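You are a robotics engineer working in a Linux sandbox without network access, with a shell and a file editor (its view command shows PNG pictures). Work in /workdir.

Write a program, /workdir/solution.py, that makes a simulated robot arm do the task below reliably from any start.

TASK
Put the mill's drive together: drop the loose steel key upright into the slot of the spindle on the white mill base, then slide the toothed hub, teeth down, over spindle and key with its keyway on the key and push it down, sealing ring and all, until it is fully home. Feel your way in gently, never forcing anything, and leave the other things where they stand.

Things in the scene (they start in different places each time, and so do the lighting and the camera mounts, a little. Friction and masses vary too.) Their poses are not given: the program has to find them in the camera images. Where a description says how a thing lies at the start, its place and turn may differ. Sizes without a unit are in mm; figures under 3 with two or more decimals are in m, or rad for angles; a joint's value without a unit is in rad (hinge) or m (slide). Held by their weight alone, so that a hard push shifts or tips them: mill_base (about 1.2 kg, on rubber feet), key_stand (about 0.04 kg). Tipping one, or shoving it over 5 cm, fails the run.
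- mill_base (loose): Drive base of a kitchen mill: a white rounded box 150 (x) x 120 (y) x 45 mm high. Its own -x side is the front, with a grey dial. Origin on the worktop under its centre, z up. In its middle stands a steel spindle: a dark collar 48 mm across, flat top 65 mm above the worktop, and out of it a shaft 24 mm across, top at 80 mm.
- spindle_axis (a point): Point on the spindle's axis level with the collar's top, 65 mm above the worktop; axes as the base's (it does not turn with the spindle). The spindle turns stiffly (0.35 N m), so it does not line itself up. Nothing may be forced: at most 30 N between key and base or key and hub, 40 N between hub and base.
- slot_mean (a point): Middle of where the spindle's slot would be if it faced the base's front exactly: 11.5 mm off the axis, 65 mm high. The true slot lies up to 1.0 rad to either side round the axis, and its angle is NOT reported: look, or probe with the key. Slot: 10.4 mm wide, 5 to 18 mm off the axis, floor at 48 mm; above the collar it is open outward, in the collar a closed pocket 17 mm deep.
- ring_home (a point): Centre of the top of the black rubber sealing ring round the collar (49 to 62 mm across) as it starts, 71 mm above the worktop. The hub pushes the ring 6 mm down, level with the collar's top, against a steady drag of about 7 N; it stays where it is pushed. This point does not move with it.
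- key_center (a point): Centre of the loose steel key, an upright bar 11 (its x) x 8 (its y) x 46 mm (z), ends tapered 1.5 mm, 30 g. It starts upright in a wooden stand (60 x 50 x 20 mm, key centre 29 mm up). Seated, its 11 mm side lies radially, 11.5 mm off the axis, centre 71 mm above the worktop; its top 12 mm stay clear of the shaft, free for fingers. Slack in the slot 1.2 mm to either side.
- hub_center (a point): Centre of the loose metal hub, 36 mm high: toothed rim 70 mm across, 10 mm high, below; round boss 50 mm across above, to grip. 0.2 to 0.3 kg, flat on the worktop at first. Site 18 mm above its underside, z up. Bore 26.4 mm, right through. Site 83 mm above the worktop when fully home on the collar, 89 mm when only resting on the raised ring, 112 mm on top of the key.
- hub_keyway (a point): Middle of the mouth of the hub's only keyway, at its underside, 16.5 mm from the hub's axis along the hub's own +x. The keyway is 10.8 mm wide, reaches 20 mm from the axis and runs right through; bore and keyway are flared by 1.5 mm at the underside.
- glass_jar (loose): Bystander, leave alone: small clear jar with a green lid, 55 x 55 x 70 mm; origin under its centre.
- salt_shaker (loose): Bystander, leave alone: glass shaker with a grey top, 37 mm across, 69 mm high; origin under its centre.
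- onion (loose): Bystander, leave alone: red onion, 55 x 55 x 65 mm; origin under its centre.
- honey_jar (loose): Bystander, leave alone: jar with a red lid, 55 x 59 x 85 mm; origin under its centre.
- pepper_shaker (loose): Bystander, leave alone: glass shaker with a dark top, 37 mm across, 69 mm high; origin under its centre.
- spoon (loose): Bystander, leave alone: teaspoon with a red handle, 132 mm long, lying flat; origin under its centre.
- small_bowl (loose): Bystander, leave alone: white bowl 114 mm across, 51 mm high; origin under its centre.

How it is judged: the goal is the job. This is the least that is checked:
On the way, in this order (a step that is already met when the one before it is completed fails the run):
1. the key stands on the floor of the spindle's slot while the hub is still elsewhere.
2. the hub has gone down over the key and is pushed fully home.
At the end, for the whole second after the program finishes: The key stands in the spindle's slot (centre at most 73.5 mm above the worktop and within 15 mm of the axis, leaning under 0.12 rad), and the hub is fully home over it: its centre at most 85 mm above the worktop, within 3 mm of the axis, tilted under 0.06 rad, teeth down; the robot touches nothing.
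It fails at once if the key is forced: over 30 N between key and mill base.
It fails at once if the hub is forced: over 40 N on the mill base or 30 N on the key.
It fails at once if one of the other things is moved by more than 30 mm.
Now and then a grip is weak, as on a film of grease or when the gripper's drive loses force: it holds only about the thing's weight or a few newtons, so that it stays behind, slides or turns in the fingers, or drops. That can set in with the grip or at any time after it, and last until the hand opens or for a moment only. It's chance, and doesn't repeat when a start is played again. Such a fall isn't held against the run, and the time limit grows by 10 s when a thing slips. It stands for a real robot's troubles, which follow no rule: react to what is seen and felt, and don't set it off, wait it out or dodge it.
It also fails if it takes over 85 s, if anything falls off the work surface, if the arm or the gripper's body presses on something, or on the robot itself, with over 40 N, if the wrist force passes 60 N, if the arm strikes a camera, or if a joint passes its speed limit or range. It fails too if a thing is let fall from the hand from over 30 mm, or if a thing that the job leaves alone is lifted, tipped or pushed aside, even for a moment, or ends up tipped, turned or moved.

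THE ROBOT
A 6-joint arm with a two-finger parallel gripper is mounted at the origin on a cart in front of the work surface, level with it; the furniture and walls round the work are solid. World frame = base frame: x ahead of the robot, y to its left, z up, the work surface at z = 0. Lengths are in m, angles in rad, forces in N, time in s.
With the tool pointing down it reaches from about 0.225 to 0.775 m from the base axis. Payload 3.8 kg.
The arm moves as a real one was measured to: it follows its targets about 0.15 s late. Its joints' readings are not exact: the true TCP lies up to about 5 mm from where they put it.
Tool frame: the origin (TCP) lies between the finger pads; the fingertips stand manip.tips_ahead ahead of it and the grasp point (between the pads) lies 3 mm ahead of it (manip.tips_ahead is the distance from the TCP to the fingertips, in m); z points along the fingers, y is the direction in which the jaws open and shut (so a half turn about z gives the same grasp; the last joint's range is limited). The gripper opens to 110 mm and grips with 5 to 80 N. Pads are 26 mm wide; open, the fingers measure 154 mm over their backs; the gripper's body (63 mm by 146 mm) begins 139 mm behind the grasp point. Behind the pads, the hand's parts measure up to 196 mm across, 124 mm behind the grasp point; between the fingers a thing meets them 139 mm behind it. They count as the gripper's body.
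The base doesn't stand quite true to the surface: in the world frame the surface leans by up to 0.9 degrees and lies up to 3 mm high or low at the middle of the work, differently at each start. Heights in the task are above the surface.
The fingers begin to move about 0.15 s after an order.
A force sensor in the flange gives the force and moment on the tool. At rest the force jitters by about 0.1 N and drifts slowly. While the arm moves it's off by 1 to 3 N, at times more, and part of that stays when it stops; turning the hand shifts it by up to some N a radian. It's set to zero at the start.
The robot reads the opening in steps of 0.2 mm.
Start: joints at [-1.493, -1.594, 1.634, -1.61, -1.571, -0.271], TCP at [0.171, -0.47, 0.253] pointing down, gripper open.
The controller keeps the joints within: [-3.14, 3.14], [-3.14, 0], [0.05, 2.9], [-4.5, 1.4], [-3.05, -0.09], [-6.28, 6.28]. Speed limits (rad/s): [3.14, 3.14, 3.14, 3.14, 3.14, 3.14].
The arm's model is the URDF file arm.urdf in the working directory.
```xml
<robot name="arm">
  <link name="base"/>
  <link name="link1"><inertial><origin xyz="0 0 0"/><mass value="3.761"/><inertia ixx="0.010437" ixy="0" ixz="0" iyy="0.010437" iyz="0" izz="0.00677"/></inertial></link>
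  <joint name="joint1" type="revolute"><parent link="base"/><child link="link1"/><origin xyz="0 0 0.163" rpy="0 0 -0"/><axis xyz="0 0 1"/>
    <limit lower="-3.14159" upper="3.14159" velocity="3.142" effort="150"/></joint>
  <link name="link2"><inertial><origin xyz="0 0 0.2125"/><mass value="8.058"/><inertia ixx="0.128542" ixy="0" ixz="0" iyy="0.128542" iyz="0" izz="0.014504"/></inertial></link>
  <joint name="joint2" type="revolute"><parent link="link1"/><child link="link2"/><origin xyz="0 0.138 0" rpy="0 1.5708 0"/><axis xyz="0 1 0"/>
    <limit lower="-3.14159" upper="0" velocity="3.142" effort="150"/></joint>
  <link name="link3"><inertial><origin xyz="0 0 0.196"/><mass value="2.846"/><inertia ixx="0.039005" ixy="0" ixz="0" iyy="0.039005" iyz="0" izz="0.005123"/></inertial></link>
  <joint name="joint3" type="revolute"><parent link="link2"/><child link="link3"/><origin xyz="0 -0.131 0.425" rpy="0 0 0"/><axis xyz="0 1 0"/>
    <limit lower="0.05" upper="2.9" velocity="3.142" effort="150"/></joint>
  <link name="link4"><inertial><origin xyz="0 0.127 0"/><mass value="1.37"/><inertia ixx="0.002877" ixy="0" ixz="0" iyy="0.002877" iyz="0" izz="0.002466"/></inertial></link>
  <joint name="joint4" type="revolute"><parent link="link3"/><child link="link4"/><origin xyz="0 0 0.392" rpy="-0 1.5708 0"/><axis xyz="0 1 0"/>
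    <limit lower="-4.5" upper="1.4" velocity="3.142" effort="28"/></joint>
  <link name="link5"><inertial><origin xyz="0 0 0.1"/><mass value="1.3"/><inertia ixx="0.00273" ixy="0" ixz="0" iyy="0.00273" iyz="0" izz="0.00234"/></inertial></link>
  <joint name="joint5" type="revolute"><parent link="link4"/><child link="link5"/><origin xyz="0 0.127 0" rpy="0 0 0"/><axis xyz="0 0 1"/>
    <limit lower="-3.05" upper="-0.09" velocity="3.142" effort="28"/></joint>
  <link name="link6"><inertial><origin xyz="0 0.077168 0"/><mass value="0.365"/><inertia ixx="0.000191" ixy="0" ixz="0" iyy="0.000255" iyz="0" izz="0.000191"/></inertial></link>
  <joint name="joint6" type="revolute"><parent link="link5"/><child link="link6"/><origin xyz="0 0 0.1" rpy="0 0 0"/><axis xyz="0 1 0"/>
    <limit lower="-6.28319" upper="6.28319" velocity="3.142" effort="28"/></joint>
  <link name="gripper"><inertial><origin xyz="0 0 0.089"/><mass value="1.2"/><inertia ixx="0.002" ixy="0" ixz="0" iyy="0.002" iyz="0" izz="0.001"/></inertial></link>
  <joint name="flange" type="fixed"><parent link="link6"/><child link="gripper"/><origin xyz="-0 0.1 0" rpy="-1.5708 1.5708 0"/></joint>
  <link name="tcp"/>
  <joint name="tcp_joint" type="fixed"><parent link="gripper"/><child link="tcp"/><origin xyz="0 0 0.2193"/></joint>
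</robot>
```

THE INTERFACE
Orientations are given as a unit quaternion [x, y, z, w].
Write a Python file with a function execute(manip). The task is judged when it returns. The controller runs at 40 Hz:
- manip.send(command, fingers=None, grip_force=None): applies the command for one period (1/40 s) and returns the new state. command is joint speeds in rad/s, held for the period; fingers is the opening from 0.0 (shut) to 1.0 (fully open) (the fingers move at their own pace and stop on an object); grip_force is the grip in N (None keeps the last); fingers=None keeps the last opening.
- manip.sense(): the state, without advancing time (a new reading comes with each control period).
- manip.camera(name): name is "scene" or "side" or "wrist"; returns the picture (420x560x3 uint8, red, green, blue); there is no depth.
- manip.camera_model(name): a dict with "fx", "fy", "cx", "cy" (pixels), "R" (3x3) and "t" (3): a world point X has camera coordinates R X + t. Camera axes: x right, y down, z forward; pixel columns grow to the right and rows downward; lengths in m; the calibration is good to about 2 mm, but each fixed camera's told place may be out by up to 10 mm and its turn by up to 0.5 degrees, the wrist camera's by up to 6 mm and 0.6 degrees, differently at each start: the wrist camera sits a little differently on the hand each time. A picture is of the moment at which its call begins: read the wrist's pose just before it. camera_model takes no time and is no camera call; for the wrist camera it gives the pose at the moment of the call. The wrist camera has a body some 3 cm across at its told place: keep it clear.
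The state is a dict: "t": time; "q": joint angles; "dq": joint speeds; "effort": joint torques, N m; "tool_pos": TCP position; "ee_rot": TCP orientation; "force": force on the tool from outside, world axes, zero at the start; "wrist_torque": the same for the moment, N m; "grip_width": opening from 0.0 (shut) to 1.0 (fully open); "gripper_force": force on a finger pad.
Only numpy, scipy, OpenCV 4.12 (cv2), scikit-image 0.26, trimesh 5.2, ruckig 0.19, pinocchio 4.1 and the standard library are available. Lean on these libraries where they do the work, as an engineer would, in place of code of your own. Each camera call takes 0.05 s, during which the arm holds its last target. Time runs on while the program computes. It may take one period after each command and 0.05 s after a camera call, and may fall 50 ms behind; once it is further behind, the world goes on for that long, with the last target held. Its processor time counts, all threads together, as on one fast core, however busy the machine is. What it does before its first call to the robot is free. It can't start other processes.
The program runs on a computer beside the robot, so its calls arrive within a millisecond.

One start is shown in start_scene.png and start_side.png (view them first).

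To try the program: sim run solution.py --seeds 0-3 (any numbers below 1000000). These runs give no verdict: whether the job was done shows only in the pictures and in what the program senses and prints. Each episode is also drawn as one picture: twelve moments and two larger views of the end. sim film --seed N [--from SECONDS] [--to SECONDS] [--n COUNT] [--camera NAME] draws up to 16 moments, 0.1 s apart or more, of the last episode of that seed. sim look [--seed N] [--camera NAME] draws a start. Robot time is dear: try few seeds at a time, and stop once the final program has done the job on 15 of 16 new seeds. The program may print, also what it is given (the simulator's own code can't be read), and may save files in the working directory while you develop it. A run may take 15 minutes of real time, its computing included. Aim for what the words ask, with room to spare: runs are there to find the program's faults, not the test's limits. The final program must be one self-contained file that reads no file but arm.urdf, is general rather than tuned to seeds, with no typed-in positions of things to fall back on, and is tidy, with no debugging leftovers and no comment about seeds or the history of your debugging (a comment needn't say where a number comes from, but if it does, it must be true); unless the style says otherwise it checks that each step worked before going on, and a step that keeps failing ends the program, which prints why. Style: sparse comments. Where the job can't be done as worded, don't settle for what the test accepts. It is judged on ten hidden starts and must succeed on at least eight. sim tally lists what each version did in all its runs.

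View /workdir/start_scene.png

View /workdir/start_side.png

```bash
cd /workdir; ls -la; sim --help; sim tally; nproc; python3 --version
```

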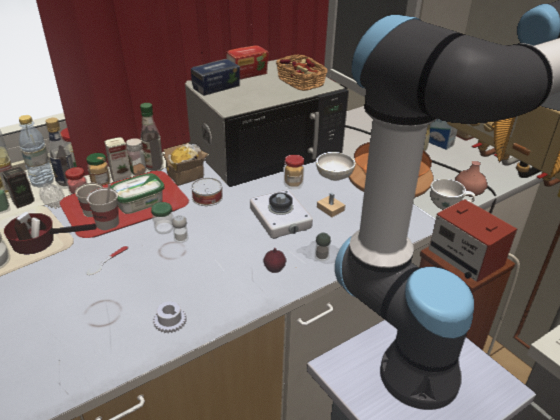

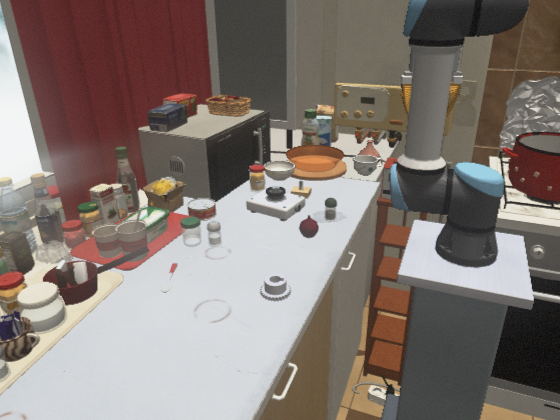

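```text
total 728
drwxr-xr-x  3 agent agent   4096 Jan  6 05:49 .
drwxr-xr-x 23 root  root    4096 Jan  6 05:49 ..
-rw-r--r--  1 agent agent   2853 Jan  1  1970 arm.urdf
drwxr-xr-x  2 agent agent   4096 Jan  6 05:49 pics
-rw-r--r--  1 agent agent 358958 Jan  1  1970 start_scene.png
-rw-r--r--  1 agent agent 367665 Jan  1  1970 start_side.png
usage: sim [-h] {run,look,film,tally} ...

positional arguments:
  {run,look,film,tally}

options:
  -h, --help            show this help message and exit
no runs yet
4
Python 3.13.15
```

```bash
cd /workdir; for c in run look film tally; do sim $c --help; done; ls pics; for s in 1 2 3; do sim look --seed $s; done; sim look --seed 1 --camera wrist; ls pics
```

```text
usage: sim run [-h] [--seeds SEEDS] [--film] program

positional arguments:
  program

options:
  -h, --help     show this help message and exit
  --seeds SEEDS
  --film
usage: sim look [-h] [--seed SEED] [--camera CAMERA]

options:
  -h, --help       show this help message and exit
  --seed SEED
  --camera CAMERA
usage: sim film [-h] [--seed SEED] [--from START] [--to STOP] [--n N]
                [--camera CAMERA]

options:
  -h, --help       show this help message and exit
  --seed SEED
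  --from START
  --to STOP
  --n N
  --camera CAMERA
usage: sim tally [-h] [program]

positional arguments:
  program

options:
  -h, --help  show this help message and exit
picture: /workdir/pics/look_1.png
picture: /workdir/pics/look_2.png
picture: /workdir/pics/look_3.png
picture: /workdir/pics/look_4.png
look_1.png
look_2.png
look_3.png
look_4.png
```

View /workdir/pics/look_1.png

View /workdir/pics/look_2.png

View /workdir/pics/look_3.png

View /workdir/pics/look_4.png

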